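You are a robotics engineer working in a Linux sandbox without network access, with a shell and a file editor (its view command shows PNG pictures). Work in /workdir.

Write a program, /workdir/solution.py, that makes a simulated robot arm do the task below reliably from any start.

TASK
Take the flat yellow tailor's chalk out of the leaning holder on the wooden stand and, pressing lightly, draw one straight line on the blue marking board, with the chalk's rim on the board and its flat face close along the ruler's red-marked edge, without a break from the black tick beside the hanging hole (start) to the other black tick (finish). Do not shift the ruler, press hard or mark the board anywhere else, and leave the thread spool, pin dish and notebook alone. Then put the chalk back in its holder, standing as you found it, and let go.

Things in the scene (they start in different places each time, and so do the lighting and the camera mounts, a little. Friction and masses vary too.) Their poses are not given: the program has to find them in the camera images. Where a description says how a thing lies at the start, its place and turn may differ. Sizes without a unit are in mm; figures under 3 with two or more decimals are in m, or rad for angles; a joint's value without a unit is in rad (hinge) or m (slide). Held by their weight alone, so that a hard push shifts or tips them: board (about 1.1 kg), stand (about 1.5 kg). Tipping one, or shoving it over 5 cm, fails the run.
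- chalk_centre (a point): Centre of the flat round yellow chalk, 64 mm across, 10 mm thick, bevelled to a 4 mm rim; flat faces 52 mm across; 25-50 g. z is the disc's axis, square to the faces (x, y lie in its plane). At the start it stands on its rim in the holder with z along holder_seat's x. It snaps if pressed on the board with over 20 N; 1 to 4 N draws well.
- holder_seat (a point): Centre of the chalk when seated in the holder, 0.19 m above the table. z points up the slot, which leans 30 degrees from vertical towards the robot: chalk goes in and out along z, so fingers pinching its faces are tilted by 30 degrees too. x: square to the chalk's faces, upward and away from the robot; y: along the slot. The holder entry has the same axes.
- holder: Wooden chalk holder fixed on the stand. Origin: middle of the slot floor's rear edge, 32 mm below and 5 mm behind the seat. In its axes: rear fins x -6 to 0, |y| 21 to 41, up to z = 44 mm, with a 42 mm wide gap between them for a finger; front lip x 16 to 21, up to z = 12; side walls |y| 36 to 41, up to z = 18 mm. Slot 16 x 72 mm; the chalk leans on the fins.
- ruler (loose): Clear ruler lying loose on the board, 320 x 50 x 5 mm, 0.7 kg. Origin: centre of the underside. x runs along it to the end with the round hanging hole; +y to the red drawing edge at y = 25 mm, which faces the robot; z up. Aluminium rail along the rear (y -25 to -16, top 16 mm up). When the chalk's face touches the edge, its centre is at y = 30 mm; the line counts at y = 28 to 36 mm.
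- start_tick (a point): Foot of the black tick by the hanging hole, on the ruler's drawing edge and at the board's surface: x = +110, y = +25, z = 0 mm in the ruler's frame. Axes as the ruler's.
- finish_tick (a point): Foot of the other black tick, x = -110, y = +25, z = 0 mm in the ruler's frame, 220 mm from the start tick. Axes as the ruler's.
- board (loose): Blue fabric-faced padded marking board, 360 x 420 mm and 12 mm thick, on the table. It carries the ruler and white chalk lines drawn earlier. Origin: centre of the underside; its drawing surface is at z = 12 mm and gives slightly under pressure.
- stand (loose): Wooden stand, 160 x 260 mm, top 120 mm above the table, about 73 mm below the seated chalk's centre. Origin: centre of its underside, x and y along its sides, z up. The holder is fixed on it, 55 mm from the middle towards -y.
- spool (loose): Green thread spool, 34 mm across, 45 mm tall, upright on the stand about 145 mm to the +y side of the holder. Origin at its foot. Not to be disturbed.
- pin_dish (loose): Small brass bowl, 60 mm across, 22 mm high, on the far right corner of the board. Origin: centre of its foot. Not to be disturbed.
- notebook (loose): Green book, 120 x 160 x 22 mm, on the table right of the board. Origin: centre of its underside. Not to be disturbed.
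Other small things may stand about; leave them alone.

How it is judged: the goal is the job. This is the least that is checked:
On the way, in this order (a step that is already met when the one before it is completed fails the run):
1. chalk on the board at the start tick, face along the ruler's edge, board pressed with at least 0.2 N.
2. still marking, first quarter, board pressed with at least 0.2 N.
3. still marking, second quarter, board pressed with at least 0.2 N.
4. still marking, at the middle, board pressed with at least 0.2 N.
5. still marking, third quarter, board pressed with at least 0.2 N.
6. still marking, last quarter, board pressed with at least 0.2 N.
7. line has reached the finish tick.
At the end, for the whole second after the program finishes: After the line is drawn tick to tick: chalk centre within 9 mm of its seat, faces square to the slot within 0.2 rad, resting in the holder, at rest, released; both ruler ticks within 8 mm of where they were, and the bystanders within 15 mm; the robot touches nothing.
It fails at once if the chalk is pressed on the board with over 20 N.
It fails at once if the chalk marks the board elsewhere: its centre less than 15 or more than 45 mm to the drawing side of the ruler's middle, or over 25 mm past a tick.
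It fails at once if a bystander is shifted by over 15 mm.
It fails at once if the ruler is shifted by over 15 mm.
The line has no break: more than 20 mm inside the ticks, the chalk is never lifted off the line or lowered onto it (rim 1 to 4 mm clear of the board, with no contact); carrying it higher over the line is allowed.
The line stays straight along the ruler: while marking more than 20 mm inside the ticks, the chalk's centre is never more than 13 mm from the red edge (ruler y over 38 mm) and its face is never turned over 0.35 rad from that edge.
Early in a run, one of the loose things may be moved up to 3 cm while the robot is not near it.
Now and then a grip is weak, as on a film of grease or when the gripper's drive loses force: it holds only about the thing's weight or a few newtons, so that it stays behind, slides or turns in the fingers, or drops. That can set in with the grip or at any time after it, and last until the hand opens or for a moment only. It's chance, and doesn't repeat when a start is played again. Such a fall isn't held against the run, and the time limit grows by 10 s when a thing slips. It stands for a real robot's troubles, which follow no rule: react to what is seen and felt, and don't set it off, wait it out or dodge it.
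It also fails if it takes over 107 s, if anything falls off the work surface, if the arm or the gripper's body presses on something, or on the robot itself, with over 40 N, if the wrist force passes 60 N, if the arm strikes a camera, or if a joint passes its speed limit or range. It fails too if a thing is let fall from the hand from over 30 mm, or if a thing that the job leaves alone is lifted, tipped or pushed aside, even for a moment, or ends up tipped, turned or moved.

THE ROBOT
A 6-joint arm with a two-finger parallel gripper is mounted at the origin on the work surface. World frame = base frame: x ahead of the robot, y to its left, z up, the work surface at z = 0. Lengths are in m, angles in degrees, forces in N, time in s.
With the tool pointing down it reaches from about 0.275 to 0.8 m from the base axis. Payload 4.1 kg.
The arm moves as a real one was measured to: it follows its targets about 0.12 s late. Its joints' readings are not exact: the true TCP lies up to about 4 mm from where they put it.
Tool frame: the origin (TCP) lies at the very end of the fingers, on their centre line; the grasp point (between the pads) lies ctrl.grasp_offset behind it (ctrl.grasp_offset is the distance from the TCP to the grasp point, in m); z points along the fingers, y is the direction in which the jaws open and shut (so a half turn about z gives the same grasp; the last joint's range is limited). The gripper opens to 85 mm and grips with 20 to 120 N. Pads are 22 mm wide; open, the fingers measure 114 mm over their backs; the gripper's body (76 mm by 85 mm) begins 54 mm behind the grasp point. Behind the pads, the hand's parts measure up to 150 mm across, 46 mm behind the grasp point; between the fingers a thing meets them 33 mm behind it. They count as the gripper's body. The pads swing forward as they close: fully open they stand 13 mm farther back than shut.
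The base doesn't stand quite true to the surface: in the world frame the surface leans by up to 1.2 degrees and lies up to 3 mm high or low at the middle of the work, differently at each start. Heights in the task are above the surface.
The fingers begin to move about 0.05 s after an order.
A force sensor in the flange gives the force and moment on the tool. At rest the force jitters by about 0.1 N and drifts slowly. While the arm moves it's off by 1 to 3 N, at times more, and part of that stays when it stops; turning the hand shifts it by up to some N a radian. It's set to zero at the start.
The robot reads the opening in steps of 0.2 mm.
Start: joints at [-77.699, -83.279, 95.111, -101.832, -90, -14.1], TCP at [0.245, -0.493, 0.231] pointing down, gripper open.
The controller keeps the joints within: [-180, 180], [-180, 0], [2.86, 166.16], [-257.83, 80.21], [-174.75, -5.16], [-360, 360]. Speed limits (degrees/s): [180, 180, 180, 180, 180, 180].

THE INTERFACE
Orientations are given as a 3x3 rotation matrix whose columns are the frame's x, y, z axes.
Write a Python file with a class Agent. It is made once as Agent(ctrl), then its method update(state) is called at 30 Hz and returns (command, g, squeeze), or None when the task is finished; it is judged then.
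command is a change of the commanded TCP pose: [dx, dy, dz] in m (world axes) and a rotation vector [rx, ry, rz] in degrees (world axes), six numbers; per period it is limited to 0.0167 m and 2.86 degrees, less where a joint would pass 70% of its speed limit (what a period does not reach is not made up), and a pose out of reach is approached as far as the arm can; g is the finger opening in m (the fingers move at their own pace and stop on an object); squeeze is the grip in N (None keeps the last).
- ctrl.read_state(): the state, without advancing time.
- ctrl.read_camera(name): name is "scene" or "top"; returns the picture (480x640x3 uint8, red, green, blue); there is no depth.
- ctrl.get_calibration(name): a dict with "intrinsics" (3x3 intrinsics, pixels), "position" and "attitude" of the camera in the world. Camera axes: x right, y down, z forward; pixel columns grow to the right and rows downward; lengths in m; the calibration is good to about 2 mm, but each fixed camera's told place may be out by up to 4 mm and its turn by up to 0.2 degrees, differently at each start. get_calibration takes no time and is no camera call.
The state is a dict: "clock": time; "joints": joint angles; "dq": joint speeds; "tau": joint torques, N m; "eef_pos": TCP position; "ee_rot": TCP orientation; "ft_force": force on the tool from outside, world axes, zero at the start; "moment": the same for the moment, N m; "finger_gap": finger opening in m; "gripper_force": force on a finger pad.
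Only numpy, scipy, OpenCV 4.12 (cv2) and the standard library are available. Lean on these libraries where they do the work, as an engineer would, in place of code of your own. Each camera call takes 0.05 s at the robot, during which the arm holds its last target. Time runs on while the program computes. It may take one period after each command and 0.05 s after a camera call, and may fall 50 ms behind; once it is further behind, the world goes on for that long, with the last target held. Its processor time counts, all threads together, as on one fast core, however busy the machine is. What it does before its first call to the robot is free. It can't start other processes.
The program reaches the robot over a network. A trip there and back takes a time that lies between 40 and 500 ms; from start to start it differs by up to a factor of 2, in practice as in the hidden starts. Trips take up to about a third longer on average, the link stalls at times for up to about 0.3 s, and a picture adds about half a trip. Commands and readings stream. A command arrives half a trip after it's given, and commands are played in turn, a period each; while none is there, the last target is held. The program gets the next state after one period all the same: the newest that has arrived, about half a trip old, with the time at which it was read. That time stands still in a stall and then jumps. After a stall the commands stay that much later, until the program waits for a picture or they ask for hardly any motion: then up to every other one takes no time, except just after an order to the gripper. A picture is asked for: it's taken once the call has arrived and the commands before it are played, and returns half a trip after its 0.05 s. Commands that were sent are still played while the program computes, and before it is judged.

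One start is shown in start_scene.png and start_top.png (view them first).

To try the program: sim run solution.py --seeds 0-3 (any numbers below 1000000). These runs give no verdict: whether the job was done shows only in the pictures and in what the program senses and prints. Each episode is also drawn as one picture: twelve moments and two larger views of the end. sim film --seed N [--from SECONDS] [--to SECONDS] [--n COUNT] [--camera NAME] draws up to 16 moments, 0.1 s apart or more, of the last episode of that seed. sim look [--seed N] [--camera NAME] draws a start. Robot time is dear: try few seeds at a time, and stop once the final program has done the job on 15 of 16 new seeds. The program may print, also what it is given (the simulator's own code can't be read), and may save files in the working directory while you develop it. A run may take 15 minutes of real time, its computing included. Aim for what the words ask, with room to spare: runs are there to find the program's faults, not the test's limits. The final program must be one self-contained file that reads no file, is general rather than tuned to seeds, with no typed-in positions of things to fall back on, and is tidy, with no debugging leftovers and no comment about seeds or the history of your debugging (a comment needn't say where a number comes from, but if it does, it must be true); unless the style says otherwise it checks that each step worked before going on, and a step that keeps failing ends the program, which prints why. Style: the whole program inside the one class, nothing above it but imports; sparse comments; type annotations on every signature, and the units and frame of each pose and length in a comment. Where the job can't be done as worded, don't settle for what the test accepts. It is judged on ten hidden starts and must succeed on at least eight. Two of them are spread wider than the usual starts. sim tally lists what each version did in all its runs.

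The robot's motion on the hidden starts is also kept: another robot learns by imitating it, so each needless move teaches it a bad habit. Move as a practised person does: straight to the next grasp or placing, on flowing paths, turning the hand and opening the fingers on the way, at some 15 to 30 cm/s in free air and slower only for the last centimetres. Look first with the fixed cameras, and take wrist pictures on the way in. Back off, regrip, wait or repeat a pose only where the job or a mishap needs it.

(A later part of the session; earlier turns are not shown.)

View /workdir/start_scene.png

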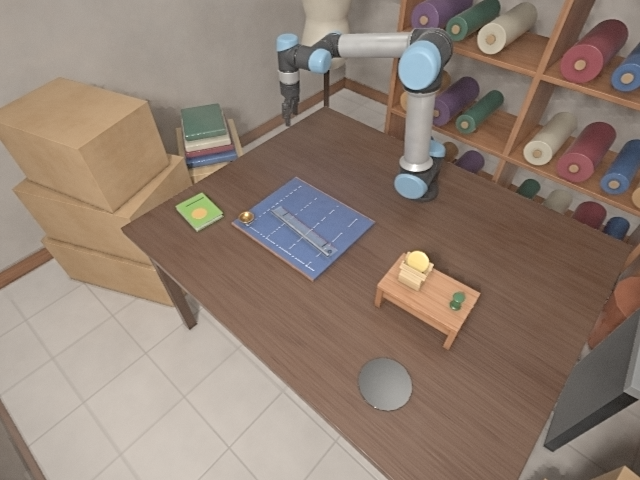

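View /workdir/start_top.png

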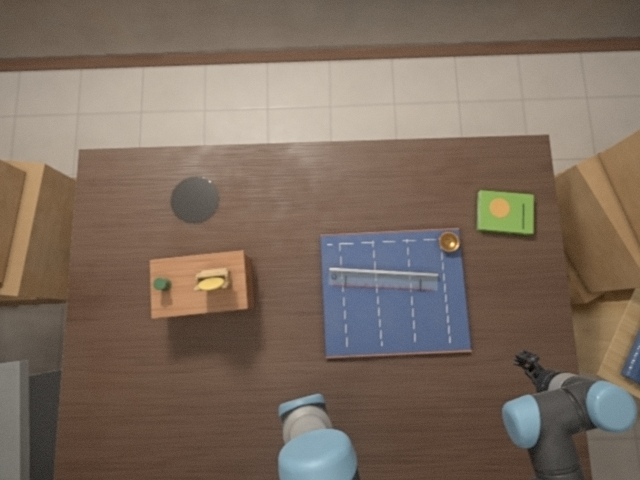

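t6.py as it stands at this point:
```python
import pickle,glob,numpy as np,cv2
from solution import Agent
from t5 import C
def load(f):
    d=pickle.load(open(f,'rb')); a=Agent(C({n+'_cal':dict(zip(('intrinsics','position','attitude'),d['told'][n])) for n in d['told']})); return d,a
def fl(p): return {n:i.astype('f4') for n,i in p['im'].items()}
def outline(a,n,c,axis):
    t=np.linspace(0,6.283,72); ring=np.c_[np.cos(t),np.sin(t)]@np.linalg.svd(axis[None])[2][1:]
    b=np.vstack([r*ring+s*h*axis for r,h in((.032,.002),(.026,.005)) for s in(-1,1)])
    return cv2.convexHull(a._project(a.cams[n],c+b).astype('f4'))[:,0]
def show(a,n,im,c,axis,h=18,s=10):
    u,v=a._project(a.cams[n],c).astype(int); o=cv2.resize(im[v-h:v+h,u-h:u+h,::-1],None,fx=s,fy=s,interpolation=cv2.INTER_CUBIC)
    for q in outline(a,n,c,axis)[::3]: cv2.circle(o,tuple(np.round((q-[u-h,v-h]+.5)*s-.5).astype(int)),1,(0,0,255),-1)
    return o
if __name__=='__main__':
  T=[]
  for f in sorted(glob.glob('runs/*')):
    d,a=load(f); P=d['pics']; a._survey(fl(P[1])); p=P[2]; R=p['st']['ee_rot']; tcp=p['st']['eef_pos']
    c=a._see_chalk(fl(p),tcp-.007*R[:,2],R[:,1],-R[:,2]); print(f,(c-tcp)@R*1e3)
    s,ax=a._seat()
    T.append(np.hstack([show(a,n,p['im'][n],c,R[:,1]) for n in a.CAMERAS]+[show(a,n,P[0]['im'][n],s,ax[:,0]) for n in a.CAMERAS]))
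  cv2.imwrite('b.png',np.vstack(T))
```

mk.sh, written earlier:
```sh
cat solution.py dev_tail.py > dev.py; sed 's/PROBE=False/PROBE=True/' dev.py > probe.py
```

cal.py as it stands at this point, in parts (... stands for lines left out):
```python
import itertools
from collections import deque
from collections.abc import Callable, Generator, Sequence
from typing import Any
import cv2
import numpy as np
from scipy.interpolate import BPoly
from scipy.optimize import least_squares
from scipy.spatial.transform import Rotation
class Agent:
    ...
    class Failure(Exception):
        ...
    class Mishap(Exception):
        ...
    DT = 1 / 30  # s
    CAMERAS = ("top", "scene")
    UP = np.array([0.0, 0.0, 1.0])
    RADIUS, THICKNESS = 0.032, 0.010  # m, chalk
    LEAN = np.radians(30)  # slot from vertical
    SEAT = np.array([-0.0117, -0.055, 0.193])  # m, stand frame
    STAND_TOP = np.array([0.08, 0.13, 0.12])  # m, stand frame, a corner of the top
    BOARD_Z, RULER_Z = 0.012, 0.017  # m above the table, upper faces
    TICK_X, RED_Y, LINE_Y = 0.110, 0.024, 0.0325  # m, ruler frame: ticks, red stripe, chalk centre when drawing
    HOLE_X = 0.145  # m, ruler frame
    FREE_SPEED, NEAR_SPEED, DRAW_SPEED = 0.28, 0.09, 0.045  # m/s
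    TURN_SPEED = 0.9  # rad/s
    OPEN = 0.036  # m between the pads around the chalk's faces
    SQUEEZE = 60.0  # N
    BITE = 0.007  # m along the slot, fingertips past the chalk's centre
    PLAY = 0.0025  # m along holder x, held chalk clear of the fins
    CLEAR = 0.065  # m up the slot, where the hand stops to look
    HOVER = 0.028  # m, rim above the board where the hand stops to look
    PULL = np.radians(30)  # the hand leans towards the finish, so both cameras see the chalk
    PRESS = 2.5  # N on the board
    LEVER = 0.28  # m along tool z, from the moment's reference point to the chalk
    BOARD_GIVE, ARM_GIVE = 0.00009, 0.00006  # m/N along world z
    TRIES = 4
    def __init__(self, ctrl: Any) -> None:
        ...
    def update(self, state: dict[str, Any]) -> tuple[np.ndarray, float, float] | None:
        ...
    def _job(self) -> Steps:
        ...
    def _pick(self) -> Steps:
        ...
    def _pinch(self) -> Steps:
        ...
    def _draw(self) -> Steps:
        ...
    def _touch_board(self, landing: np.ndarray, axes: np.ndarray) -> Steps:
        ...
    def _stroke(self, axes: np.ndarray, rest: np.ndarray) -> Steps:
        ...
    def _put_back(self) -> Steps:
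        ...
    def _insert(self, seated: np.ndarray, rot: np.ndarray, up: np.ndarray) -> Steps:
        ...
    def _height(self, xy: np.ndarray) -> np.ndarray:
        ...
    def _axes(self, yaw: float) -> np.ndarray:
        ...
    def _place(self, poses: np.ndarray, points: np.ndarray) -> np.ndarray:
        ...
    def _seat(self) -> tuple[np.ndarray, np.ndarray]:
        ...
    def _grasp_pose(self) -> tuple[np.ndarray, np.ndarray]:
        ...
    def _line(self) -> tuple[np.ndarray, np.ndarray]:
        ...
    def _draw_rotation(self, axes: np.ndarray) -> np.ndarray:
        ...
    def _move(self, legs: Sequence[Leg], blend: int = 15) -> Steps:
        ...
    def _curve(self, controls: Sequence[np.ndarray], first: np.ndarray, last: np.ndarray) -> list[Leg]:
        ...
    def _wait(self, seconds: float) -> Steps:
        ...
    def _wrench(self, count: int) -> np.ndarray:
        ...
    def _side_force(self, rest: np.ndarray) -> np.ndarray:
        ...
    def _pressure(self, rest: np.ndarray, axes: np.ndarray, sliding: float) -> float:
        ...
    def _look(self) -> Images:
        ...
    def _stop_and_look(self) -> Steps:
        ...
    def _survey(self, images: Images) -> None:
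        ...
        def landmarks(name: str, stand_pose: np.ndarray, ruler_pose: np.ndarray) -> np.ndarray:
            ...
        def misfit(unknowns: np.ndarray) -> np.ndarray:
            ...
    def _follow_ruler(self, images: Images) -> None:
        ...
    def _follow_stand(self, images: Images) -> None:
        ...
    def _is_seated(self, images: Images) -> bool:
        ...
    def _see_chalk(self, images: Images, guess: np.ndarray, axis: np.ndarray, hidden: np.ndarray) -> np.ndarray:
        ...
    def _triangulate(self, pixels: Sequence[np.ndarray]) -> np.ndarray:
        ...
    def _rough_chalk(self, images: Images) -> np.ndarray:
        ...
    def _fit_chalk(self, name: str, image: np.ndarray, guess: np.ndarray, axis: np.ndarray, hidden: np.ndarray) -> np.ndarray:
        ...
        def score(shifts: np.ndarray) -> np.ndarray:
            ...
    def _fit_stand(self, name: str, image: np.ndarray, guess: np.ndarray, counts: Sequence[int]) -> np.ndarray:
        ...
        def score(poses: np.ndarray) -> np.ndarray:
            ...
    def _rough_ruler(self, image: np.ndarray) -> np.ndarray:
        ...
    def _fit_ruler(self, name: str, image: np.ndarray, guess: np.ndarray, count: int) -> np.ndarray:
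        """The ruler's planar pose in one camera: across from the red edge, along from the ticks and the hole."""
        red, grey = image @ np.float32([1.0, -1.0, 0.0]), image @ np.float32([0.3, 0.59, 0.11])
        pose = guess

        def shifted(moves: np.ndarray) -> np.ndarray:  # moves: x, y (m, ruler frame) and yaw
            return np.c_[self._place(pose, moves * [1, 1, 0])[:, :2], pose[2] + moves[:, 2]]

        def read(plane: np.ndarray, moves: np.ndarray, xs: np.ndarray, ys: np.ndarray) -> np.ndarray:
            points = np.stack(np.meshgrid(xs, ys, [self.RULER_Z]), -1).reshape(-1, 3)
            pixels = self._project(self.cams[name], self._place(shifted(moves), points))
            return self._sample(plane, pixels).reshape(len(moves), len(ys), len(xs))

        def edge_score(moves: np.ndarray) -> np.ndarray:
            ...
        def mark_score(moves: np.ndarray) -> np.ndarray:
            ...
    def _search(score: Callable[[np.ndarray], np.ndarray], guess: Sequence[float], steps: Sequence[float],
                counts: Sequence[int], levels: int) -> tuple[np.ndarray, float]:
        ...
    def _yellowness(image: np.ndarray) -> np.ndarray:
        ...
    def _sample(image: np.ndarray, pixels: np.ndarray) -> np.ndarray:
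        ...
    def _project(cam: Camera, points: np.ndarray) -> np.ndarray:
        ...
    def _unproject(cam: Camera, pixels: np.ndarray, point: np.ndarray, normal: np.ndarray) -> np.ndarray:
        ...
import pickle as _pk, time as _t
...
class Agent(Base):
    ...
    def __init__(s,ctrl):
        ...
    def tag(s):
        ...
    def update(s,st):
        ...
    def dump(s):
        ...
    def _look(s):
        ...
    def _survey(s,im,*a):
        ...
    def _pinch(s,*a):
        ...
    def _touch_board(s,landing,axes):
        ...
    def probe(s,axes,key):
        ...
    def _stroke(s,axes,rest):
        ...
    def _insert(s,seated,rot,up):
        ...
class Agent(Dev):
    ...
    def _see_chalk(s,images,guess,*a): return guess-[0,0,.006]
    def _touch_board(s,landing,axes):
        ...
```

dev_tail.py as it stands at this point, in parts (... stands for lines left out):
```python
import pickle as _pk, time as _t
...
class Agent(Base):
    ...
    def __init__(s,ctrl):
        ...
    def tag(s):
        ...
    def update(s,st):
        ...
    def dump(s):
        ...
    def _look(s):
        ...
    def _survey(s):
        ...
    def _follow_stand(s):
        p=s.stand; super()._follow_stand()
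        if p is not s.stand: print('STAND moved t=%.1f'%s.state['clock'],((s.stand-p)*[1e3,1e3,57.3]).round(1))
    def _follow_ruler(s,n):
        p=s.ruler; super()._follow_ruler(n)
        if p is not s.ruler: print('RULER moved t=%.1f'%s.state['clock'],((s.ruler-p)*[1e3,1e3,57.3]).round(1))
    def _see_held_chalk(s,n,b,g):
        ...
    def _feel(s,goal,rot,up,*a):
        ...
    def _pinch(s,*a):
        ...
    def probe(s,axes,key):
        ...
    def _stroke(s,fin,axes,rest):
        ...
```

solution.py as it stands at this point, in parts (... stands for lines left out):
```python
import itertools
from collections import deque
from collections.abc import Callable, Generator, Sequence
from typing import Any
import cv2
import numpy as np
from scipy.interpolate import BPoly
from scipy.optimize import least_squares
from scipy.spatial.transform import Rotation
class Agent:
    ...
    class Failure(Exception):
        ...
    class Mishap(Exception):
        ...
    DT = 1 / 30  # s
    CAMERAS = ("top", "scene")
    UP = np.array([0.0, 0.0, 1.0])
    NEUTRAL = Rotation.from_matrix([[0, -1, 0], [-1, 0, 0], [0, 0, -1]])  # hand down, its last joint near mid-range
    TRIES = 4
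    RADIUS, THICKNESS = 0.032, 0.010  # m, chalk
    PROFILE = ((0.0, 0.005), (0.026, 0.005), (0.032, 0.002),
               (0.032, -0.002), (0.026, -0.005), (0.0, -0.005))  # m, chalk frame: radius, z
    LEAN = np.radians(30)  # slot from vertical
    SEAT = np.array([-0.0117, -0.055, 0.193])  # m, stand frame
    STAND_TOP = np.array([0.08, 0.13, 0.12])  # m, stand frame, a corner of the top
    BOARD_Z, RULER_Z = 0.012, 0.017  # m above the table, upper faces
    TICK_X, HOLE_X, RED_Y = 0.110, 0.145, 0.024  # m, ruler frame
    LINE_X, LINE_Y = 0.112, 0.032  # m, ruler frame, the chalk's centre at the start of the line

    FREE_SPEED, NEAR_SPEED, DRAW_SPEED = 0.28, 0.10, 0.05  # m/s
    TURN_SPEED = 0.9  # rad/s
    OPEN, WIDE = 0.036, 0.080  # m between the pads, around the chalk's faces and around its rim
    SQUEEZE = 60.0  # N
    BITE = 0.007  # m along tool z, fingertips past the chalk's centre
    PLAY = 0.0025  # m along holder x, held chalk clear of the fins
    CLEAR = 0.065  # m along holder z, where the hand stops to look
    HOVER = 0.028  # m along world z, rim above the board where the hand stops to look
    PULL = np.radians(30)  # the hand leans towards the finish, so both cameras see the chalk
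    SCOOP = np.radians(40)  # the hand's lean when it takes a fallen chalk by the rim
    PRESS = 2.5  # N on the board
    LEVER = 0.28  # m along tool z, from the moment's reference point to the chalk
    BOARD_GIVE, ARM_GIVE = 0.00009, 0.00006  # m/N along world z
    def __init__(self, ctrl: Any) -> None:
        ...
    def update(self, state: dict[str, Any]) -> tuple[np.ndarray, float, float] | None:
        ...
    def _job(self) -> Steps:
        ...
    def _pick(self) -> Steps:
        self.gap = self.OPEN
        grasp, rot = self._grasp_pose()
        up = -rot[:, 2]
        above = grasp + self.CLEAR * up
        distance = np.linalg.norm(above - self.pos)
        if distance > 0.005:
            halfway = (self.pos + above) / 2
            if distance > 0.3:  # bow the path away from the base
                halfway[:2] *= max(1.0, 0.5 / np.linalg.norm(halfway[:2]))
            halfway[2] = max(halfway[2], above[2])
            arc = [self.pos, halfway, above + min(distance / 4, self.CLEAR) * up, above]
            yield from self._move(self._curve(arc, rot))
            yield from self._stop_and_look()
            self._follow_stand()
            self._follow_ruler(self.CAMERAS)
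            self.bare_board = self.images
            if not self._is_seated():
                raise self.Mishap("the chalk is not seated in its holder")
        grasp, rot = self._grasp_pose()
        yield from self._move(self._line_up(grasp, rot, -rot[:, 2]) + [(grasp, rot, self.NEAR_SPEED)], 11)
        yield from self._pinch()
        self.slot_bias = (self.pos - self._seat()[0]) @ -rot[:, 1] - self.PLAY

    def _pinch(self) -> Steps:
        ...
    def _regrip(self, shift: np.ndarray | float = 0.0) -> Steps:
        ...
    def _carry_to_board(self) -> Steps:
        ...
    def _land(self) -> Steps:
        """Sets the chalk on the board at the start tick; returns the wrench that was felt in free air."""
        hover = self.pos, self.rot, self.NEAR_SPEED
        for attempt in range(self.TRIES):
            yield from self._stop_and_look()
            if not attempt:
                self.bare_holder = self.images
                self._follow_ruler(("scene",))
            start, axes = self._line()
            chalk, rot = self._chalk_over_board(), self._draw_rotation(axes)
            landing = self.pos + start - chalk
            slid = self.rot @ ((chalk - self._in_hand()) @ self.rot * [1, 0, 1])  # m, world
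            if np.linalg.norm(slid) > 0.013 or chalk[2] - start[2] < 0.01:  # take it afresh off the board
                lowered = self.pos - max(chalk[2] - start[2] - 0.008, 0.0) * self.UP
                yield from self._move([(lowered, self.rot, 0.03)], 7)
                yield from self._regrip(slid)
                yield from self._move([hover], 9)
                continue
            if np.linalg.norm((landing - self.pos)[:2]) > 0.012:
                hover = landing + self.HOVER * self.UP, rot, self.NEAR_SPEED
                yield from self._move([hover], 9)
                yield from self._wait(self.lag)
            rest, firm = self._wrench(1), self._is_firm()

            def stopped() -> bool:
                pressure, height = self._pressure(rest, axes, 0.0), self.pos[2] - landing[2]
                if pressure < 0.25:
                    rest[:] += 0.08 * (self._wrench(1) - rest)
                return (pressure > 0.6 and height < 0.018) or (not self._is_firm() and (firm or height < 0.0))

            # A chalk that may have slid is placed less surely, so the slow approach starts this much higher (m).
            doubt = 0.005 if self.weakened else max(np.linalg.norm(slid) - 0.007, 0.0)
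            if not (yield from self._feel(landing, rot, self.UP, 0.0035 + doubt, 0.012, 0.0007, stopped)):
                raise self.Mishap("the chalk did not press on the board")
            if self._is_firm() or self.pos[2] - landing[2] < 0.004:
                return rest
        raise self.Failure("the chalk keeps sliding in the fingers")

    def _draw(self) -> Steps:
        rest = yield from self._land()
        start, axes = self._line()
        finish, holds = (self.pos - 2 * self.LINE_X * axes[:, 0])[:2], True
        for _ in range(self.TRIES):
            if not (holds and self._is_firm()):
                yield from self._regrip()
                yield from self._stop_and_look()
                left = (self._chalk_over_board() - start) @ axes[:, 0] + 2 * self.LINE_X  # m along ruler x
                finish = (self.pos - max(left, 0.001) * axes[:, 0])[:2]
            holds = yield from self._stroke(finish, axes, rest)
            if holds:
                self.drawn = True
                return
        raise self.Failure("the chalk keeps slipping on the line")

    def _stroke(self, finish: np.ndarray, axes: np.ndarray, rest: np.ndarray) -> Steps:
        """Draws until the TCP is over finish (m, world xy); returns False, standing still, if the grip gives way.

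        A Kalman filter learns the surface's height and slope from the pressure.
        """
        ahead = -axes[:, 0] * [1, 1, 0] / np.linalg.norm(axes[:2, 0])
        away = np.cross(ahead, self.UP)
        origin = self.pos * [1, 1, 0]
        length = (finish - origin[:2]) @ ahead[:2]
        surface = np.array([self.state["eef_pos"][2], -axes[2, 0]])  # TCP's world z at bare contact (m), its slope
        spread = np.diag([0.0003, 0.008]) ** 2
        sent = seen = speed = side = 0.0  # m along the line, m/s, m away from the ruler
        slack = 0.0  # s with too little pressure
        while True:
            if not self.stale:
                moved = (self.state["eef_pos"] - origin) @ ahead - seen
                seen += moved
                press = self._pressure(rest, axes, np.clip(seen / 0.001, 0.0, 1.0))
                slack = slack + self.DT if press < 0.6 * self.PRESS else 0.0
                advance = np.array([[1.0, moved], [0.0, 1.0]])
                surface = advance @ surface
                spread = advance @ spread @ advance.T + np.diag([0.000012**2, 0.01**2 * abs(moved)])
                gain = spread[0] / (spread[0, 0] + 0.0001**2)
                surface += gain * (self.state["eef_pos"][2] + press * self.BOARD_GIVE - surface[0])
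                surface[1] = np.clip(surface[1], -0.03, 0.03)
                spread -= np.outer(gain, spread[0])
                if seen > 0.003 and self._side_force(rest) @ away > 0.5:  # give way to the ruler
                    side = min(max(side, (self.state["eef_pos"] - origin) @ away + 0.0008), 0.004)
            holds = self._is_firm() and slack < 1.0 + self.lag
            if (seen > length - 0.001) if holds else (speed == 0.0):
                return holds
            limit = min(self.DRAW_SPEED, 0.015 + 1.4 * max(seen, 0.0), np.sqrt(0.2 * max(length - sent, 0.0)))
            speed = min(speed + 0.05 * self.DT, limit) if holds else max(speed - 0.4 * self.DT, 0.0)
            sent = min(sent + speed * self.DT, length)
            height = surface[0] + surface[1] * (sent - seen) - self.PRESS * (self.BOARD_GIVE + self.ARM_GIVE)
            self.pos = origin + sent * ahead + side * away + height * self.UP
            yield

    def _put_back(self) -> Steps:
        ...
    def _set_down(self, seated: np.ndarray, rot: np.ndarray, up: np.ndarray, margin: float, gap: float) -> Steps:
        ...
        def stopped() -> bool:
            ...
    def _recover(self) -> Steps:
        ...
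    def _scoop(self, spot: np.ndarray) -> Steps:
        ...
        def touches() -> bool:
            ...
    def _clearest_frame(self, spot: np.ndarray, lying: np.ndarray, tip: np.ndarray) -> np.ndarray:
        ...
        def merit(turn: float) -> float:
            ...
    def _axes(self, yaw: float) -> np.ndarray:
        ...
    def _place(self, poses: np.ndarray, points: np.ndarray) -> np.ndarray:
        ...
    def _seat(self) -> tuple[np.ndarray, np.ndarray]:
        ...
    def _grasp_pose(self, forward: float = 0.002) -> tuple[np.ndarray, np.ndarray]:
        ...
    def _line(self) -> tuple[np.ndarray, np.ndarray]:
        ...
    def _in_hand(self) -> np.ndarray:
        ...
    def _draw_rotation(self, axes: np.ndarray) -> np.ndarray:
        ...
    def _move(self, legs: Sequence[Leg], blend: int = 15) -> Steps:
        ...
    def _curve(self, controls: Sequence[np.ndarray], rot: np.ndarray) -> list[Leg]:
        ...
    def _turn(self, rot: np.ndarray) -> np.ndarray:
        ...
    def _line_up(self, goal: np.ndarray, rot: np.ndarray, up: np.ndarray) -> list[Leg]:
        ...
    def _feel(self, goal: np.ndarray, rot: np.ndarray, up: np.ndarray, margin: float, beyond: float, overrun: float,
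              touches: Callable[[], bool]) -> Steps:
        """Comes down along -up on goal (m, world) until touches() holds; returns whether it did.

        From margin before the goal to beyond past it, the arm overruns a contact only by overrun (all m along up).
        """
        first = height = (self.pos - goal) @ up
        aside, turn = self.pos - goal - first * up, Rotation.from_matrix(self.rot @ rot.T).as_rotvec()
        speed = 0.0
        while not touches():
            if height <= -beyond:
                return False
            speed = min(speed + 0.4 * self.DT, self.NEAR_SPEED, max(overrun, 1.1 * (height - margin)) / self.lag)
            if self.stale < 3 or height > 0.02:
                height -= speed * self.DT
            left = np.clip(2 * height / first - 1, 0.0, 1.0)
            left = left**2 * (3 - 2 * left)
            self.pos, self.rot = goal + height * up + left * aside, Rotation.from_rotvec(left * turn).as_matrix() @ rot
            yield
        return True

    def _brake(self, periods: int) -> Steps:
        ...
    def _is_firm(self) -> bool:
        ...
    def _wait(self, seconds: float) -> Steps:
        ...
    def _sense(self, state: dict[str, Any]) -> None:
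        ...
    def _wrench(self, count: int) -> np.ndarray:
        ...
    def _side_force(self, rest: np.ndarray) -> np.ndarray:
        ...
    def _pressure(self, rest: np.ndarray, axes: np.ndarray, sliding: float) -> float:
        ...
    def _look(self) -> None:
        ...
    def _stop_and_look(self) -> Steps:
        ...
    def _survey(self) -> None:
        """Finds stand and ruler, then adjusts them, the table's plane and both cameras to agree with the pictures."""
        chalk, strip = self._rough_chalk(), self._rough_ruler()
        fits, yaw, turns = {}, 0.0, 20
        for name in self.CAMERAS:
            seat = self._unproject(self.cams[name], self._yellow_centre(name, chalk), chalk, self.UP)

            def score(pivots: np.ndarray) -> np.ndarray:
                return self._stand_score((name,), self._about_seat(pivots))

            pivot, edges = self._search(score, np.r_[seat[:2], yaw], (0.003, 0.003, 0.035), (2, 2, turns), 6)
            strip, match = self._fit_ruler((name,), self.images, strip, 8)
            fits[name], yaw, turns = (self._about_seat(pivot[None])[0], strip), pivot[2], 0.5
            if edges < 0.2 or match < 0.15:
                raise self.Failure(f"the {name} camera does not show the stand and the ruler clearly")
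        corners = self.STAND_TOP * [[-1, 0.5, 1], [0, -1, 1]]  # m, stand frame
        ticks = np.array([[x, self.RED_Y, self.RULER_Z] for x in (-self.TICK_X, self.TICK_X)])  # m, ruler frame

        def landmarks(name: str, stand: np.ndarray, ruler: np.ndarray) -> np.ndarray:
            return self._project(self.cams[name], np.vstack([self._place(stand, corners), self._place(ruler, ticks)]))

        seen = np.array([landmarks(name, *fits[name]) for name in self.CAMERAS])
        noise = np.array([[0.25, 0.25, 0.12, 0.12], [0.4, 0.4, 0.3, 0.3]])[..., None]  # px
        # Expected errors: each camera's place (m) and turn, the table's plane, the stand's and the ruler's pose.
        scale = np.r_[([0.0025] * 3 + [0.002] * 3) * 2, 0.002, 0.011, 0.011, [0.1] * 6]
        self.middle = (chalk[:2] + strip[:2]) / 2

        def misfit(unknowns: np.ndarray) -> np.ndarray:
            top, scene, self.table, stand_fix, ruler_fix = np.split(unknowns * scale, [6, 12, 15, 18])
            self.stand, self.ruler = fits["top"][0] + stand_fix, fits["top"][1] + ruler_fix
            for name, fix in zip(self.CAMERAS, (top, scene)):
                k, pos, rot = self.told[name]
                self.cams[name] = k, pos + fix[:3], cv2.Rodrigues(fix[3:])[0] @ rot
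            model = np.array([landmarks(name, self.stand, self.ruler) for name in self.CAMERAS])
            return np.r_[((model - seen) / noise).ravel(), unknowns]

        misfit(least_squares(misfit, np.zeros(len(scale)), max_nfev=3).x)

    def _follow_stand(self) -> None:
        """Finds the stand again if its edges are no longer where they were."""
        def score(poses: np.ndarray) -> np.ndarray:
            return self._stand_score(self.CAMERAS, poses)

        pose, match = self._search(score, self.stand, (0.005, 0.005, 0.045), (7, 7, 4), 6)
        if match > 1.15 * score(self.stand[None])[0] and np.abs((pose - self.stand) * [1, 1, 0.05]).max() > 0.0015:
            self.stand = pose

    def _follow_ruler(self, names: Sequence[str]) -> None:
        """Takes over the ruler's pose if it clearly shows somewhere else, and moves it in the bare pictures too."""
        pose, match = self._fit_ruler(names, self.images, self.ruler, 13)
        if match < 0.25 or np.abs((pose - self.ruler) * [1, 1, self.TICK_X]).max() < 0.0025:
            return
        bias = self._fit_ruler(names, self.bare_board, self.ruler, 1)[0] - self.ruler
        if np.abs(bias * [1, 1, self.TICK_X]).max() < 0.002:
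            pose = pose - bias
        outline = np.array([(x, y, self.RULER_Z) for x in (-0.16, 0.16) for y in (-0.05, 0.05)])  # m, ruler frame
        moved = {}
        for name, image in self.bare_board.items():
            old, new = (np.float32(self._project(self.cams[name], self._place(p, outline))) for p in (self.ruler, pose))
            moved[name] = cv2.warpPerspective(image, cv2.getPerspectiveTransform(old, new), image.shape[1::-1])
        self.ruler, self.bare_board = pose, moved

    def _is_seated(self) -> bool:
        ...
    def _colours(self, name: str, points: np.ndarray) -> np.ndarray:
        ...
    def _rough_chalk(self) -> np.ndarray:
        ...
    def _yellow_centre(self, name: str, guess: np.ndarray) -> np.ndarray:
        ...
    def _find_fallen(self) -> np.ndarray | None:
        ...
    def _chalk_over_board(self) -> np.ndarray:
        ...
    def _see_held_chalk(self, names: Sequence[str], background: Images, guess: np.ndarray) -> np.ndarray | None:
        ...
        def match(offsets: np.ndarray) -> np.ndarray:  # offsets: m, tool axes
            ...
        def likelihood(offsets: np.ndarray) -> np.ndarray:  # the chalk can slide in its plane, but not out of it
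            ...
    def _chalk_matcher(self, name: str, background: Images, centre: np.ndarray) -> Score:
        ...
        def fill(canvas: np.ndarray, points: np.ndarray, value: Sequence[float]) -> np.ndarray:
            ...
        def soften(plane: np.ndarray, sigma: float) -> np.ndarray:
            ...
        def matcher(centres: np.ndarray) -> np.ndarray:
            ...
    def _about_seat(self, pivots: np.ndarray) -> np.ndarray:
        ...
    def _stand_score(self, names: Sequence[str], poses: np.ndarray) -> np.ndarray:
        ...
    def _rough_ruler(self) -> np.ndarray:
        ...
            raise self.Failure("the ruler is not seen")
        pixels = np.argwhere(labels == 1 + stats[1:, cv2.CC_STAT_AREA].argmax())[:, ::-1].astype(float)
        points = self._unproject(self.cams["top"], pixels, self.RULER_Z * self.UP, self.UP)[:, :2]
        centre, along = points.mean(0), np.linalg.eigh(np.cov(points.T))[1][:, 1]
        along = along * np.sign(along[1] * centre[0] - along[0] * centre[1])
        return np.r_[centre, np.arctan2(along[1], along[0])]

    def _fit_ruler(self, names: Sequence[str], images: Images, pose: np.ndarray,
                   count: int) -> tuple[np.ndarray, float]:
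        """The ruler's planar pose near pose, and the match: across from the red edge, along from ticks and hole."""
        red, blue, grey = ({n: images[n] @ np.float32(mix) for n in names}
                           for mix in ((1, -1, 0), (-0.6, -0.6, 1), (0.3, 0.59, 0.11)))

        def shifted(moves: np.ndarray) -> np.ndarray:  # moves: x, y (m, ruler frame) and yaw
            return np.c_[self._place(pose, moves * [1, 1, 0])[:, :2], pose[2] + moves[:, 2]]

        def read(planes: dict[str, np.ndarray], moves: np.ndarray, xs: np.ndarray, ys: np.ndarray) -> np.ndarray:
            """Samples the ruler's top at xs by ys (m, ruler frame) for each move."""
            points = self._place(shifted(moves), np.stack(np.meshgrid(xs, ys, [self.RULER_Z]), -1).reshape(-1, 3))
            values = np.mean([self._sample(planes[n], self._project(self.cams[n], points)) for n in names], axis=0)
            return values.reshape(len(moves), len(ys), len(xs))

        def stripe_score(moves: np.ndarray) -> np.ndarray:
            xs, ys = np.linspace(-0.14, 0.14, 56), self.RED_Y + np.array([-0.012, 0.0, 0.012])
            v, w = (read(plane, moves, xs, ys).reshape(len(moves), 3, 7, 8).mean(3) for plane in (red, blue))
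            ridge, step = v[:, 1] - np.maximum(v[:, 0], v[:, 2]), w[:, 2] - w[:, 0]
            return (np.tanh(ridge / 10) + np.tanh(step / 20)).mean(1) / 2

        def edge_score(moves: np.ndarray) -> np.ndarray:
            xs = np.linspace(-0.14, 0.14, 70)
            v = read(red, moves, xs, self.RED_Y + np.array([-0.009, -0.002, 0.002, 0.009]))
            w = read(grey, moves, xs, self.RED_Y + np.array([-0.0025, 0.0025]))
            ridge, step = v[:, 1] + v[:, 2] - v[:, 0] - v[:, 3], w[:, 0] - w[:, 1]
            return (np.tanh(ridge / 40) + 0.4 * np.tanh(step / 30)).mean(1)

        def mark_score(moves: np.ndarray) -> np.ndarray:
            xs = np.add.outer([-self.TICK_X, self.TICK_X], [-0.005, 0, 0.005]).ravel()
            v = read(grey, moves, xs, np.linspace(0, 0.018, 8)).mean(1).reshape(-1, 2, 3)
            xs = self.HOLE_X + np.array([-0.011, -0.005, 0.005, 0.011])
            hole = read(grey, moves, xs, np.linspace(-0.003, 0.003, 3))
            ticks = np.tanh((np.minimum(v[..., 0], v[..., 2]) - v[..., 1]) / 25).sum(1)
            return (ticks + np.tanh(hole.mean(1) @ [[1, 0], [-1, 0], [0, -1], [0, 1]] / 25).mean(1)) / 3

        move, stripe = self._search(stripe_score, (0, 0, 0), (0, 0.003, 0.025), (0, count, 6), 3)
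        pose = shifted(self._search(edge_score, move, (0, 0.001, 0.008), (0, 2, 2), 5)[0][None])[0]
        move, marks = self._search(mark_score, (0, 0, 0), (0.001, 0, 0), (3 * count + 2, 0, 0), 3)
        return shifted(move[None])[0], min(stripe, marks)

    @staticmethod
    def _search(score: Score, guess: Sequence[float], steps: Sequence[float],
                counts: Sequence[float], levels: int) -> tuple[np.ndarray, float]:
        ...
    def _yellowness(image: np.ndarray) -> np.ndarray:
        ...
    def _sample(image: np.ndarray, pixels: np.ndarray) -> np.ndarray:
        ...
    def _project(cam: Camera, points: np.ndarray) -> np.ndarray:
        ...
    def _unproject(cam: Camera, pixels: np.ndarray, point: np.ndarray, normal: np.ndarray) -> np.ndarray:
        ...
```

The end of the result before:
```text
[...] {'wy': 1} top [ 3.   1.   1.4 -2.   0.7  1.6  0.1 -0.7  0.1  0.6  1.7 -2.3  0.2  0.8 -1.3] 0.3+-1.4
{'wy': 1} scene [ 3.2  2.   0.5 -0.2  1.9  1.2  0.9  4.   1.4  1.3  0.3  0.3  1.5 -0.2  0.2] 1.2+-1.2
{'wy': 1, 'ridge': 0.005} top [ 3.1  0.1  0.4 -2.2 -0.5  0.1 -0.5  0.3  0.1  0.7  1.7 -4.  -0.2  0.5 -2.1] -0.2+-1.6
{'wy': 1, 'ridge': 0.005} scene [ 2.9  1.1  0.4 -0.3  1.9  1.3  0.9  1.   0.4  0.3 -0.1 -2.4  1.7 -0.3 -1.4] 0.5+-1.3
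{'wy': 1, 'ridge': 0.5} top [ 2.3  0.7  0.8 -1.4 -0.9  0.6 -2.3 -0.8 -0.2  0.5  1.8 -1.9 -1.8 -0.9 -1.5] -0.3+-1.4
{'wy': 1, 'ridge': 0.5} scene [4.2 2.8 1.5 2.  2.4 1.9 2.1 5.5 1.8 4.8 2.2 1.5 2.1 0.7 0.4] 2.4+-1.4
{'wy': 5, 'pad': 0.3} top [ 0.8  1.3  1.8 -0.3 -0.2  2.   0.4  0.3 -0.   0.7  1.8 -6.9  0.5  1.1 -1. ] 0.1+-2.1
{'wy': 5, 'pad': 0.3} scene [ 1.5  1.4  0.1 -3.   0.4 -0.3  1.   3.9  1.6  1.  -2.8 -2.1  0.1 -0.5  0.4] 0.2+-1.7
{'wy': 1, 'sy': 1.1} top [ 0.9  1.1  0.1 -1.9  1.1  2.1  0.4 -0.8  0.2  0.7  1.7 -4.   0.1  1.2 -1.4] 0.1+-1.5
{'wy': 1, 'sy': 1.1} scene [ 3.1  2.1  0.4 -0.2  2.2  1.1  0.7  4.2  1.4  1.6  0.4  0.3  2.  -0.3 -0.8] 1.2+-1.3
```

```bash
cd /workdir; python3 - <<'E'
s=open('/workdir/solution.py').read()
def rep(a,b):
    global s
    assert s.count(a)==1,a
    s=s.replace(a,b)
def between(a,b,new):
    global s
    i=s.index(a); j=s.index(b,i); s=s[:i]+new+s[j:]
rep('''    LINE_X, LINE_Y = 0.112, 0.032  # m, ruler frame, the chalk's centre at the start of the line
''','''    LINE_X, LINE_Y = 0.112, 0.0317  # m, ruler frame, the chalk's centre at the start of the line
    TOE_IN = 0.004  # rad towards the ruler; without it the line was measured to drift outwards
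''')
rep('''        ahead = -axes[:, 0] * [1, 1, 0] / np.linalg.norm(axes[:2, 0])
''','''        ahead = -np.array([np.cos(self.ruler[2] + self.TOE_IN), np.sin(self.ruler[2] + self.TOE_IN), 0.0])
''')
between('''            rest, firm = self._wrench(1), self._is_firm()''','    def _draw(self)','''            # A chalk that may have slid is placed less surely, so the slow approach starts this much higher (m).
            doubt = 0.005 if self.weakened else max(np.linalg.norm(slid) - 0.007, 0.0)
            rest = yield from self._touch_board(landing, axes, 0.0035 + doubt)
            if self._is_firm() or self.pos[2] - landing[2] < 0.004:
                return rest
        raise self.Failure("the chalk keeps sliding in the fingers")

    def _touch_board(self, landing: np.ndarray, axes: np.ndarray, margin: float) -> Steps:
        """Feels for the board, slowly from margin (m) above landing (TCP, m, world); returns the free wrench."""
        rest, firm, rot = self._wrench(1), self._is_firm(), self._draw_rotation(axes)

        def meets_ruler() -> bool:
            return bool(self._side_force(rest) @ axes[:, 1] > max(0.3, 0.5 * self._pressure(rest, axes, 0.0)))

        def stopped() -> bool:
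            pressure, height = self._pressure(rest, axes, 0.0), self.pos[2] - landing[2]
            if pressure < 0.25 and self._side_force(rest) @ axes[:, 1] < 0.12:
                rest[:] += 0.08 * (self._wrench(1) - rest)
            if not self._is_firm() and (firm or height < 0.0):
                return True
            return (pressure > 0.6 and height < 0.018) or (meets_ruler() and height < 0.01)

        for _ in range(self.TRIES):
            if not (yield from self._feel(landing, rot, self.UP, margin, 0.012, 0.0007, stopped)):
                raise self.Mishap("the chalk did not press on the board")
            if not (meets_ruler() and self._is_firm()):
                return rest
            landing = landing + 0.0018 * axes[:, 1]
            yield from self._move([(np.r_[landing[:2], self.state["eef_pos"][2]], rot, 0.02)], 5)
            yield from self._wait(self.lag)
        raise self.Mishap("the chalk keeps meeting the ruler")

''')
rep("left = np.clip(2 * height / first - 1, 0.0, 1.0)","left = np.clip(2 * height / max(first, 0.001) - 1, 0.0, 1.0)  # lined up by halfway")
open('/workdir/solution.py','w').write(s)
E
python3 -c "
import numpy as np
y=1.2;a=-np.array([np.cos(y+.004),np.sin(y+.004)]);print(a@[-np.sin(y),np.cos(y)]*224)"
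cat > force_tail.py <<'E'

Dev=Agent
class Agent(Dev):
    def _survey(s):
        super()._survey(); s.LINE_Y={'072061':.030,'419521':.0275,'937894':.0305}[s.id]
        if s.id=='937894': s.TOE_IN=.022
    def _follow_stand(s):
        super()._follow_stand()
        p=s._fit_ruler(s.CAMERAS,s.images,s.ruler,2)[0]; print('ruler now',((p-s.ruler)*[1e3,1e3,110]).round(1))
E
sh mk.sh; cat dev.py force_tail.py > force.py; sim run force.py --seeds 100,108,103 | grep -v -e 'drawn,' -e printed
```

```text
-0.8959976106685738
seed 100: ran (32.6 s, 0.28 s of it while the program computed)
  peaks (forces smoothed over 0.04 s; joint_speed as a share of its limit): {'wrist_N': 3.86, 'joint_speed': 0.37}
    id 072061
    lag 0.46 seat [453.3 180.6 192.6] yaw -6.0 ruler [ 502.7 -267.4   77.4] table [-0.2 -0.6 -1. ]
    ruler now [-0.1  0.   0.3]
    pinch shift 0.2 peak 0.3 N end 0.3
    in hand [ -1.    1.1 -11.7]
    feel t=10.9 True margin 3.5 err 3.7 mm, 2.3 s
    feel t=13.9 True margin 3.5 err -0.1 mm, 2.9 s
    stroke 5.9 s  N(M) 2.3..3.2 mean 2.7  Fz 2.1..3.7 mean 2.7 side -0.1..1.0 slope 0.0030 seen 0.0011
    slip [ 1.1 -0.  -2.6]
    ruler now [0.  0.  0.3]
    feel t=26.7 False margin 2.0 err 1.6 mm, 2.6 s
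    Done: the line is drawn and the chalk is back in its holder.
seed 108: ran (29.72 s, 0.33 s of it while the program computed)
  peaks (forces smoothed over 0.04 s; joint_speed as a share of its limit): {'wrist_N': 3.56, 'joint_speed': 0.33}
    id 419521
    lag 0.45 seat [502.5 174.8 194.4] yaw 1.4 ruler [ 501.5 -211.8   85.3] table [0.6 3.6 3.9]
    ruler now [-0.1  0.  -0.1]
    pinch shift -0.5 peak 0.3 N end 0.2
    in hand [ -1.5   0.2 -14.9]
    feel t=10.7 True margin 3.5 err 7.0 mm, 1.4 s
    feel t=12.9 True margin 3.5 err 3.9 mm, 1.2 s
    stroke 5.9 s  N(M) 2.0..3.3 mean 2.7  Fz 1.6..3.6 mean 2.9 side -0.0..1.0 slope -0.0117 seen -0.0041
    slip [ 2.4  0.  -3.4]
    ruler now [ 0.3 -0.  -0.4]
    feel t=23.8 False margin 2.0 err 1.6 mm, 2.5 s
    Done: the line is drawn and the chalk is back in its holder.
seed 103: ran (30.83 s, 0.25 s of it while the program computed)
  peaks (forces smoothed over 0.04 s; joint_speed as a share of its limit): {'wrist_N': 2.89, 'joint_speed': 0.32}
    id 937894
    lag 0.39 seat [527.  195.8 193.4] yaw 6.7 ruler [ 509.8 -239.1   55.4] table [ 0.6  7.3 -1.6]
    ruler now [ 0.3 -0.2  0. ]
    pinch shift -5.7 peak 0.2 N end 0.1
    The grip gave way: gripping again.
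    RULER moved t=12.4 [-25.9  19.1  -8.3]
    in hand [ -8.5   0.3 -13.7]
    feel t=13.4 True margin 5.8 err 4.7 mm, 2.5 s
    stroke 5.9 s  N(M) 1.8..2.7 mean 2.4  Fz 1.9..3.1 mean 2.6 side -0.1..0.1 slope -0.0075 seen -0.0039
    slip [-0.5 -0.  -3. ]
    ruler now [ 5.2 -5.2 -8.9]
    feel t=25.4 False margin 2.0 err 1.6 mm, 2.2 s
    Done: the line is drawn and the chalk is back in its holder.
    WEAK 7.6-8.3 min 1
3 run
```

```bash
cd /workdir; cat > t16.py <<'E'
from t6 import *
import sys
d,a=load(sorted(glob.glob('runs/%s*'%sys.argv[1]))[-1]); P=d['pics']; a.images=fl(P[0]); a._survey(); r0=a.ruler; T=[]
for p in P[1:]:
    for names in (('scene',),('top',),a.CAMERAS):
        q,m=a._fit_ruler(names,fl(p),r0,13); print(round(p['st']['clock'],1),names,((q-r0)*[1e3,1e3,57.3]).round(1),round(m,2))
    o=[]
    for n in a.CAMERAS:
        u,v=a._project(a.cams[n],np.r_[r0[:2],0]); im=cv2.resize(cv2.getRectSubPix(p['im'][n],(120,120),(float(u),float(v)))[...,::-1],None,fx=3.75,fy=3.75,interpolation=cv2.INTER_CUBIC)
        for q in a._project(a.cams[n],a._place(P[-1]['ruler'],np.array([[x,.024,.017] for x in(-.16,-.11,0,.11,.16)]))): cv2.circle(im,tuple(((q-[u,v]+60)*3.75).astype(int)),2,(0,255,0),-1)
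        o.append(im)
    T.append(np.vstack(o))
cv2.imwrite('a.png',np.hstack(T))
E
python3 t16.py 937894
```

View /workdir/a.png

```text
4.7 ('scene',) [ 0.5 -0.4 -0.1] 0.58
4.7 ('top',) [-0.1  0.   0.1] 0.77
4.7 ('top', 'scene') [ 0.3 -0.2  0. ] 0.69
12.4 ('scene',) [-25.4  18.7  -8.4] 0.26
12.4 ('top',) [-8.5  1.6 -5.7] 0.23
12.4 ('top', 'scene') [-25.2 -24.6   6.4] 0.11
25.4 ('scene',) [ 0.3 -0.5  0.1] 0.58
25.4 ('top',) [0.1 0.2 0.1] 0.78
25.4 ('top', 'scene') [ 0.3 -0.2  0.1] 0.7
29.4 ('scene',) [ 0.3 -0.5  0. ] 0.59
29.4 ('top',) [0.  0.3 0.1] 0.78
29.4 ('top', 'scene') [ 0.3 -0.2  0. ] 0.7
```

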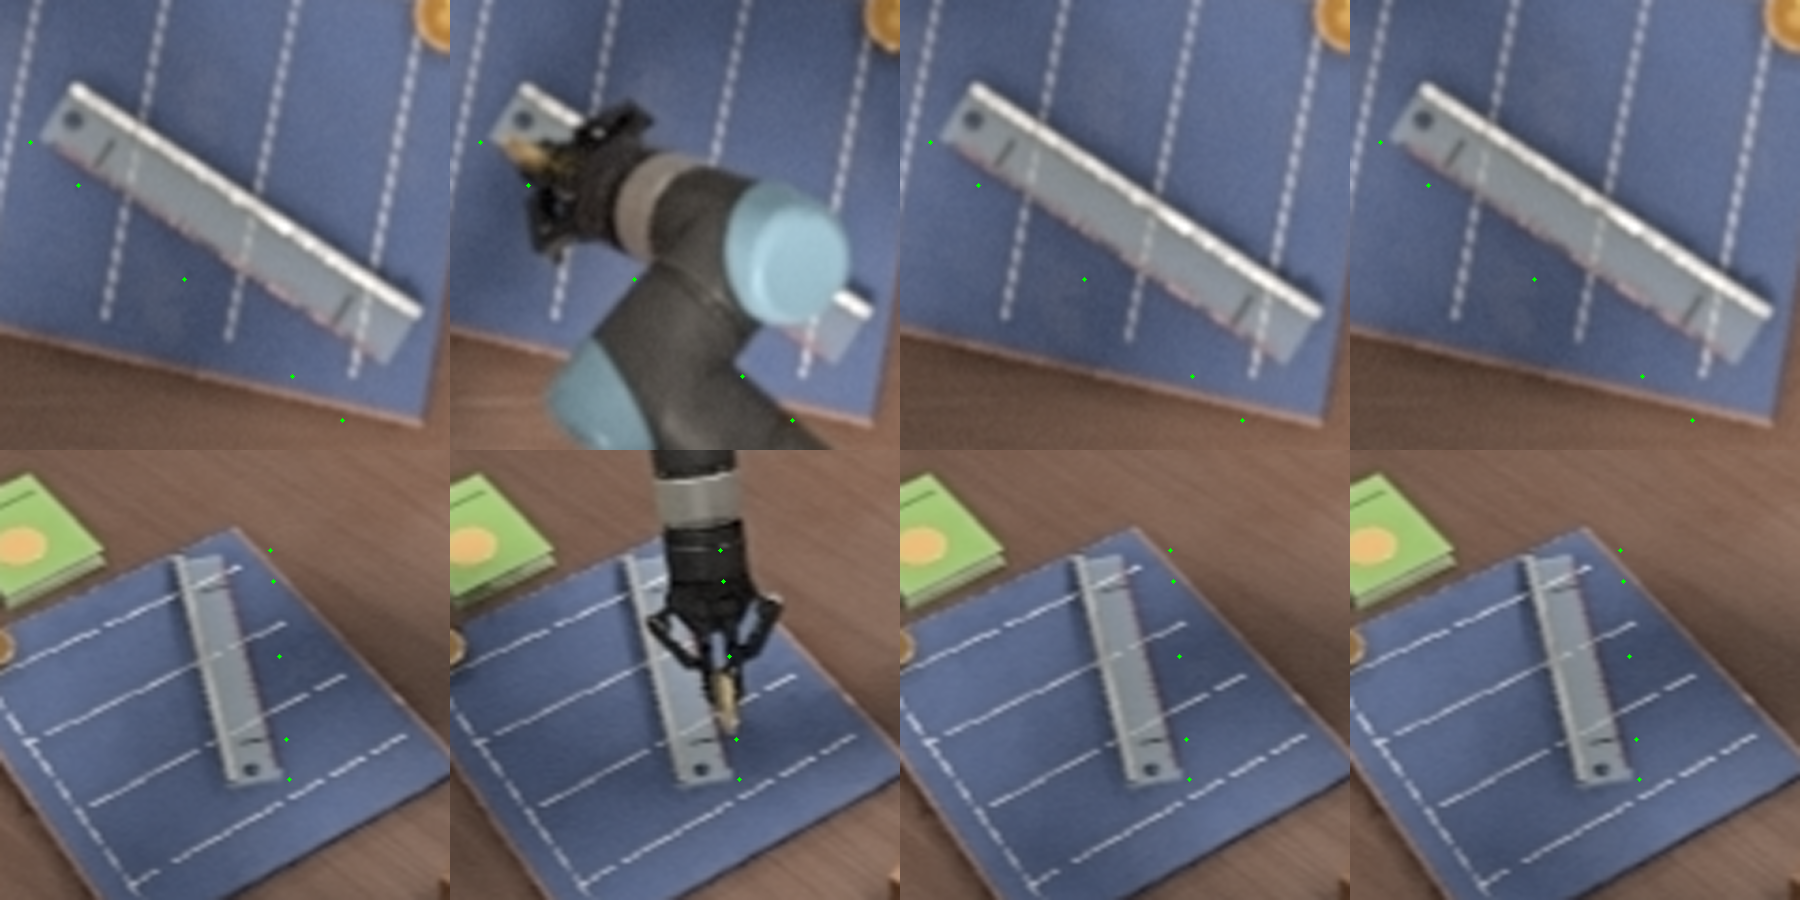

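```bash
cd /workdir; python3 - <<'E'
s=open('/workdir/solution.py').read()
def rep(a,b):
    global s
    assert s.count(a)==1,a
    s=s.replace(a,b)
def between(a,b,new):
    global s
    i=s.index(a); j=s.index(b,i); s=s[:i]+new+s[j:]
between('    def _follow_ruler','        outline = np.array([(x, y, self.RULER_Z)','''    def _follow_ruler(self) -> None:
        """Follows the ruler if what the hand leaves in view of it has moved since the bare pictures, and moves those."""
        xs, ys = np.arange(-0.166, 0.167, 0.002), np.arange(-0.028, 0.029, 0.002)  # m, ruler frame
        grid = np.stack(np.meshgrid(xs, ys, [self.RULER_Z]), -1).reshape(-1, 3)
        views = []
        for name in self.CAMERAS:
            greys = (np.log(images[name][..., 1] + 20) for images in (self.bare_board, self.images))
            before, now = (cv2.GaussianBlur(g, (0, 0), 1.0) - cv2.GaussianBlur(g, (0, 0), 2.5) for g in greys)
            marks = self._sample(before, self._project(self.cams[name], self._place(self.ruler[None], grid)))[0]
            # The ends tell most about the pose and are hidden least, so they get most of the points.
            strongest = np.argsort(-np.abs(marks))
            at_end = np.abs(grid[strongest, 0]) > 0.1
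            kept = np.r_[strongest[at_end][:600:4], strongest[~at_end][:600:12]]
            views.append((self.cams[name], now, grid[kept], marks[kept]))

        def score(poses: np.ndarray) -> np.ndarray:
            ratios = np.hstack([self._sample(now, self._project(cam, self._place(poses, points))) / marks
                                for cam, now, points, marks in views])
            return np.exp(-((ratios - 1) / 0.5) ** 2).mean(1)

        pose, match = self._search(score, self.ruler, (0.004, 0.004, 0.03), (9, 9, 6), 7)
        self.dbg = pose, match, score(self.ruler[None])[0]
        if match < max(0.3, 1.15 * score(self.ruler[None])[0]):
            return
''')
rep("self._follow_ruler(self.CAMERAS)","self._follow_ruler()"); rep('self._follow_ruler(("scene",))',"self._follow_ruler()")
rep("self._fit_ruler((name,), self.images, strip, 8)","self._fit_ruler(name, strip)")
between("    def _fit_ruler(","        def shifted",'''    def _fit_ruler(self, name: str, pose: np.ndarray) -> tuple[np.ndarray, float]:
        """The ruler's planar pose near pose, and the match: across from the red edge, along from ticks and hole."""
        red, blue, grey = (self.images[name] @ np.float32(m) for m in ((1, -1, 0), (-0.6, -0.6, 1), (0.3, 0.59, 0.11)))

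''')
rep("def read(planes: dict[str, np.ndarray], moves","def read(plane: np.ndarray, moves")
rep('''            values = np.mean([self._sample(planes[n], self._project(self.cams[n], points)) for n in names], axis=0)
            return values.reshape(''','''            return self._sample(plane, self._project(self.cams[name], points)).reshape(''')
rep("(0, count, 6)","(0, 8, 6)"); rep("(3 * count + 2, 0, 0)","(26, 0, 0)")
rep("if match > 1.15 * score(self.stand[None])[0] and np.abs((pose - self.stand) * [1, 1, 0.05]).max() > 0.0015:","shift = np.abs((pose - self.stand) * [1, 1, 0.05]).max()  # m, world, at the holder\n        if match > max(0.3, 1.15 * score(self.stand[None])[0]) and shift > 0.0015:")
open('/workdir/solution.py','w').write(s)
E
sed -i 's/def _follow_ruler(s,n)/def _follow_ruler(s)/; s/super()._follow_ruler(n)/super()._follow_ruler()/' dev_tail.py
cat > t17.py <<'E'
from t6 import *
import time
rng=np.random.default_rng(0); np.set_printoptions(suppress=True)
F={f[5:11]:f for f in sorted(glob.glob('runs/*'))}
for f in F.values():
    d,a=load(f); P=d['pics']
    H=[p for p in P if p['st']['eef_pos'][2]<.085 and p['st']['finger_gap']<.012]
    if not H: continue
    a.images=a.bare_board=fl(P[0]); a._survey(); r0=a.ruler
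    a.images=fl(P[1]); a._follow_ruler(); s1=(a.ruler is r0,round(a.dbg[1],2),round(float(a.dbg[2]),2))
    a.bare_board=B=a.images; a.images=fl(H[0]); t=time.process_time(); a._follow_ruler(); t=time.process_time()-t; s2=(a.ruler is r0,round(a.dbg[1],2),round(float(a.dbg[2]),2))
    E=[]
    for k in range(4):
        th=rng.uniform(0,6.28); m=[.005,.015,.03,.03][k]; r=r0+[m*np.cos(th),m*np.sin(th),rng.uniform(-4,4)*m]; nb={}
        o=np.array([(x,y,.017) for x,y in((-.172,-.04),(.172,-.04),(.172,.032),(-.172,.032))])
        for n in a.CAMERAS:
            old,new=(np.float32(a._project(a.cams[n],a._place(p,o))) for p in (r0,r)); mk=lambda q:cv2.fillConvexPoly(np.zeros((480,640),'u1'),q.round().astype('i4'),1)
            bg=cv2.inpaint(B[n].astype('u1'),mk(old),3,cv2.INPAINT_TELEA).astype('f4'); w=cv2.warpPerspective(B[n],cv2.getPerspectiveTransform(old,new),(640,480),flags=cv2.INTER_CUBIC)
            nb[n]=np.where(mk(new)[...,None]>0,np.clip(w,0,255),bg)
        a.ruler,a.bare_board=r,nb; a._follow_ruler(); q=a.ruler-r0; x=a._axes(r0[2])[:2,:2]
        E.append('%.1f/%.1f(%.2f)'%(abs(q[:2]@x[:,1])*1e3+abs(q[2])*110,abs(q[:2]@x[:,0])*1e3,a.dbg[1]))
    print(f[5:11],round(np.degrees(r0[2])),s1,s2,round(t,2),*E)
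E
OMP_NUM_THREADS=1 python3 t17.py
```

```text
072061 77 (True, 0.82, 0.81) (True, 0.58, 0.57) 0.25 1.3/0.1(0.59) 0.9/0.5(0.58) 2.1/0.2(0.58) 2.3/0.7(0.57)
112276 75 (True, 0.99, 0.99) (True, 0.68, 0.68) 0.34 0.3/0.4(0.68) 0.5/0.3(0.70) 0.2/0.3(0.66) 0.4/0.1(0.69)
121497 68 (True, 0.97, 0.97) (True, 0.64, 0.64) 0.23 0.6/0.2(0.61) 0.3/0.1(0.63) 0.7/0.2(0.63) 0.6/0.3(0.61)
173786 114 (True, 0.99, 0.99) (True, 0.59, 0.59) 0.25 0.1/0.8(0.57) 0.1/0.4(0.59) 0.2/1.6(0.59) 0.2/0.6(0.59)
200490 82 (True, 0.99, 0.99) (True, 0.67, 0.66) 0.23 1.3/0.3(0.69) 1.2/0.7(0.67) 1.5/0.3(0.66) 1.8/0.1(0.69)
255004 81 (True, 0.99, 0.99) (True, 0.69, 0.69) 0.24 0.2/0.1(0.69) 0.1/0.2(0.68) 0.1/0.1(0.71) 0.0/0.3(0.69)
258406 65 (True, 0.66, 0.64) (True, 0.52, 0.52) 0.33 0.7/0.5(0.49) 1.0/2.0(0.50) 0.3/0.2(0.49) 0.3/2.3(0.49)
409093 45 (True, 0.94, 0.94) (True, 0.47, 0.47) 0.26 0.8/0.6(0.50) 0.7/0.5(0.51) 12.6/0.4(0.47) 15.7/0.0(0.44)
419521 85 (True, 0.99, 0.99) (True, 0.71, 0.71) 0.25 0.5/0.0(0.70) 0.1/0.3(0.71) 0.3/0.1(0.68) 0.4/0.0(0.69)
490251 73 (True, 0.99, 0.99) (True, 0.65, 0.65) 0.23 0.1/0.1(0.63) 0.6/0.1(0.62) 0.1/0.1(0.63) 0.1/0.2(0.60)
565671 102 (True, 0.99, 0.99) (True, 0.76, 0.76) 0.24 0.1/0.1(0.74) 0.1/0.0(0.73) 0.1/0.2(0.74) 0.0/0.0(0.75)
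570062 68 (True, 0.99, 0.99) (True, 0.7, 0.7) 0.24 0.1/0.2(0.70) 0.2/1.1(0.69) 0.1/4.6(0.63) 0.2/0.4(0.70)
599741 112 (True, 0.99, 0.98) (True, 0.73, 0.73) 0.25 0.5/0.2(0.69) 0.2/0.1(0.72) 0.3/2.1(0.70) 0.2/1.4(0.71)
618683 70 (True, 0.96, 0.96) (True, 0.64, 0.64) 0.25 0.5/0.3(0.65) 0.4/0.1(0.66) 0.5/0.1(0.63) 0.4/0.0(0.63)
627790 89 (True, 0.82, 0.81) (True, 0.61, 0.61) 0.23 0.1/0.2(0.62) 0.0/0.0(0.61) 0.4/0.3(0.58) 0.1/0.3(0.59)
661412 99 (True, 0.87, 0.87) (True, 0.67, 0.67) 0.22 0.3/0.5(0.68) 0.3/0.6(0.66) 0.3/0.0(0.68) 0.4/0.3(0.66)
720415 75 (True, 0.78, 0.77) (True, 0.53, 0.52) 0.22 0.2/3.2(0.53) 0.5/0.1(0.54) 0.6/0.2(0.51) 0.3/1.3(0.52)
765817 95 (True, 0.99, 0.99) (True, 0.68, 0.68) 0.23 0.2/0.2(0.69) 0.2/0.2(0.68) 0.3/0.2(0.66) 0.2/0.0(0.70)
779297 77 (True, 0.69, 0.69) (True, 0.58, 0.56) 0.23 0.8/0.1(0.58) 0.7/0.0(0.59) 0.7/0.5(0.58) 0.6/9.4(0.51)
800831 78 (True, 0.99, 0.99) (True, 0.7, 0.7) 0.23 0.1/0.2(0.69) 0.1/0.0(0.69) 0.1/0.4(0.69) 0.1/0.0(0.66)
824464 74 (True, 0.98, 0.98) (True, 0.68, 0.68) 0.23 0.7/0.2(0.71) 0.2/0.1(0.68) 0.2/0.1(0.70) 0.2/0.0(0.68)
914507 78 (True, 0.91, 0.9) (True, 0.61, 0.6) 0.22 0.1/0.2(0.59) 0.2/0.4(0.61) 0.3/0.9(0.59) 0.4/1.1(0.62)
937894 55 (True, 0.9, 0.9) (True, 0.63, 0.62) 0.21 0.1/0.1(0.62) 0.1/0.1(0.58) 0.1/0.2(0.63) 0.2/0.2(0.61)
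941474 98 (True, 0.99, 0.99) (True, 0.75, 0.75) 0.23 0.0/0.0(0.74) 0.1/0.0(0.72) 0.2/0.1(0.73) 0.1/0.0(0.74)
983923 57 (True, 0.98, 0.98) (True, 0.6, 0.6) 0.24 0.6/0.1(0.62) 0.3/0.3(0.61) 0.3/0.3(0.63) 0.7/0.0(0.63)
```

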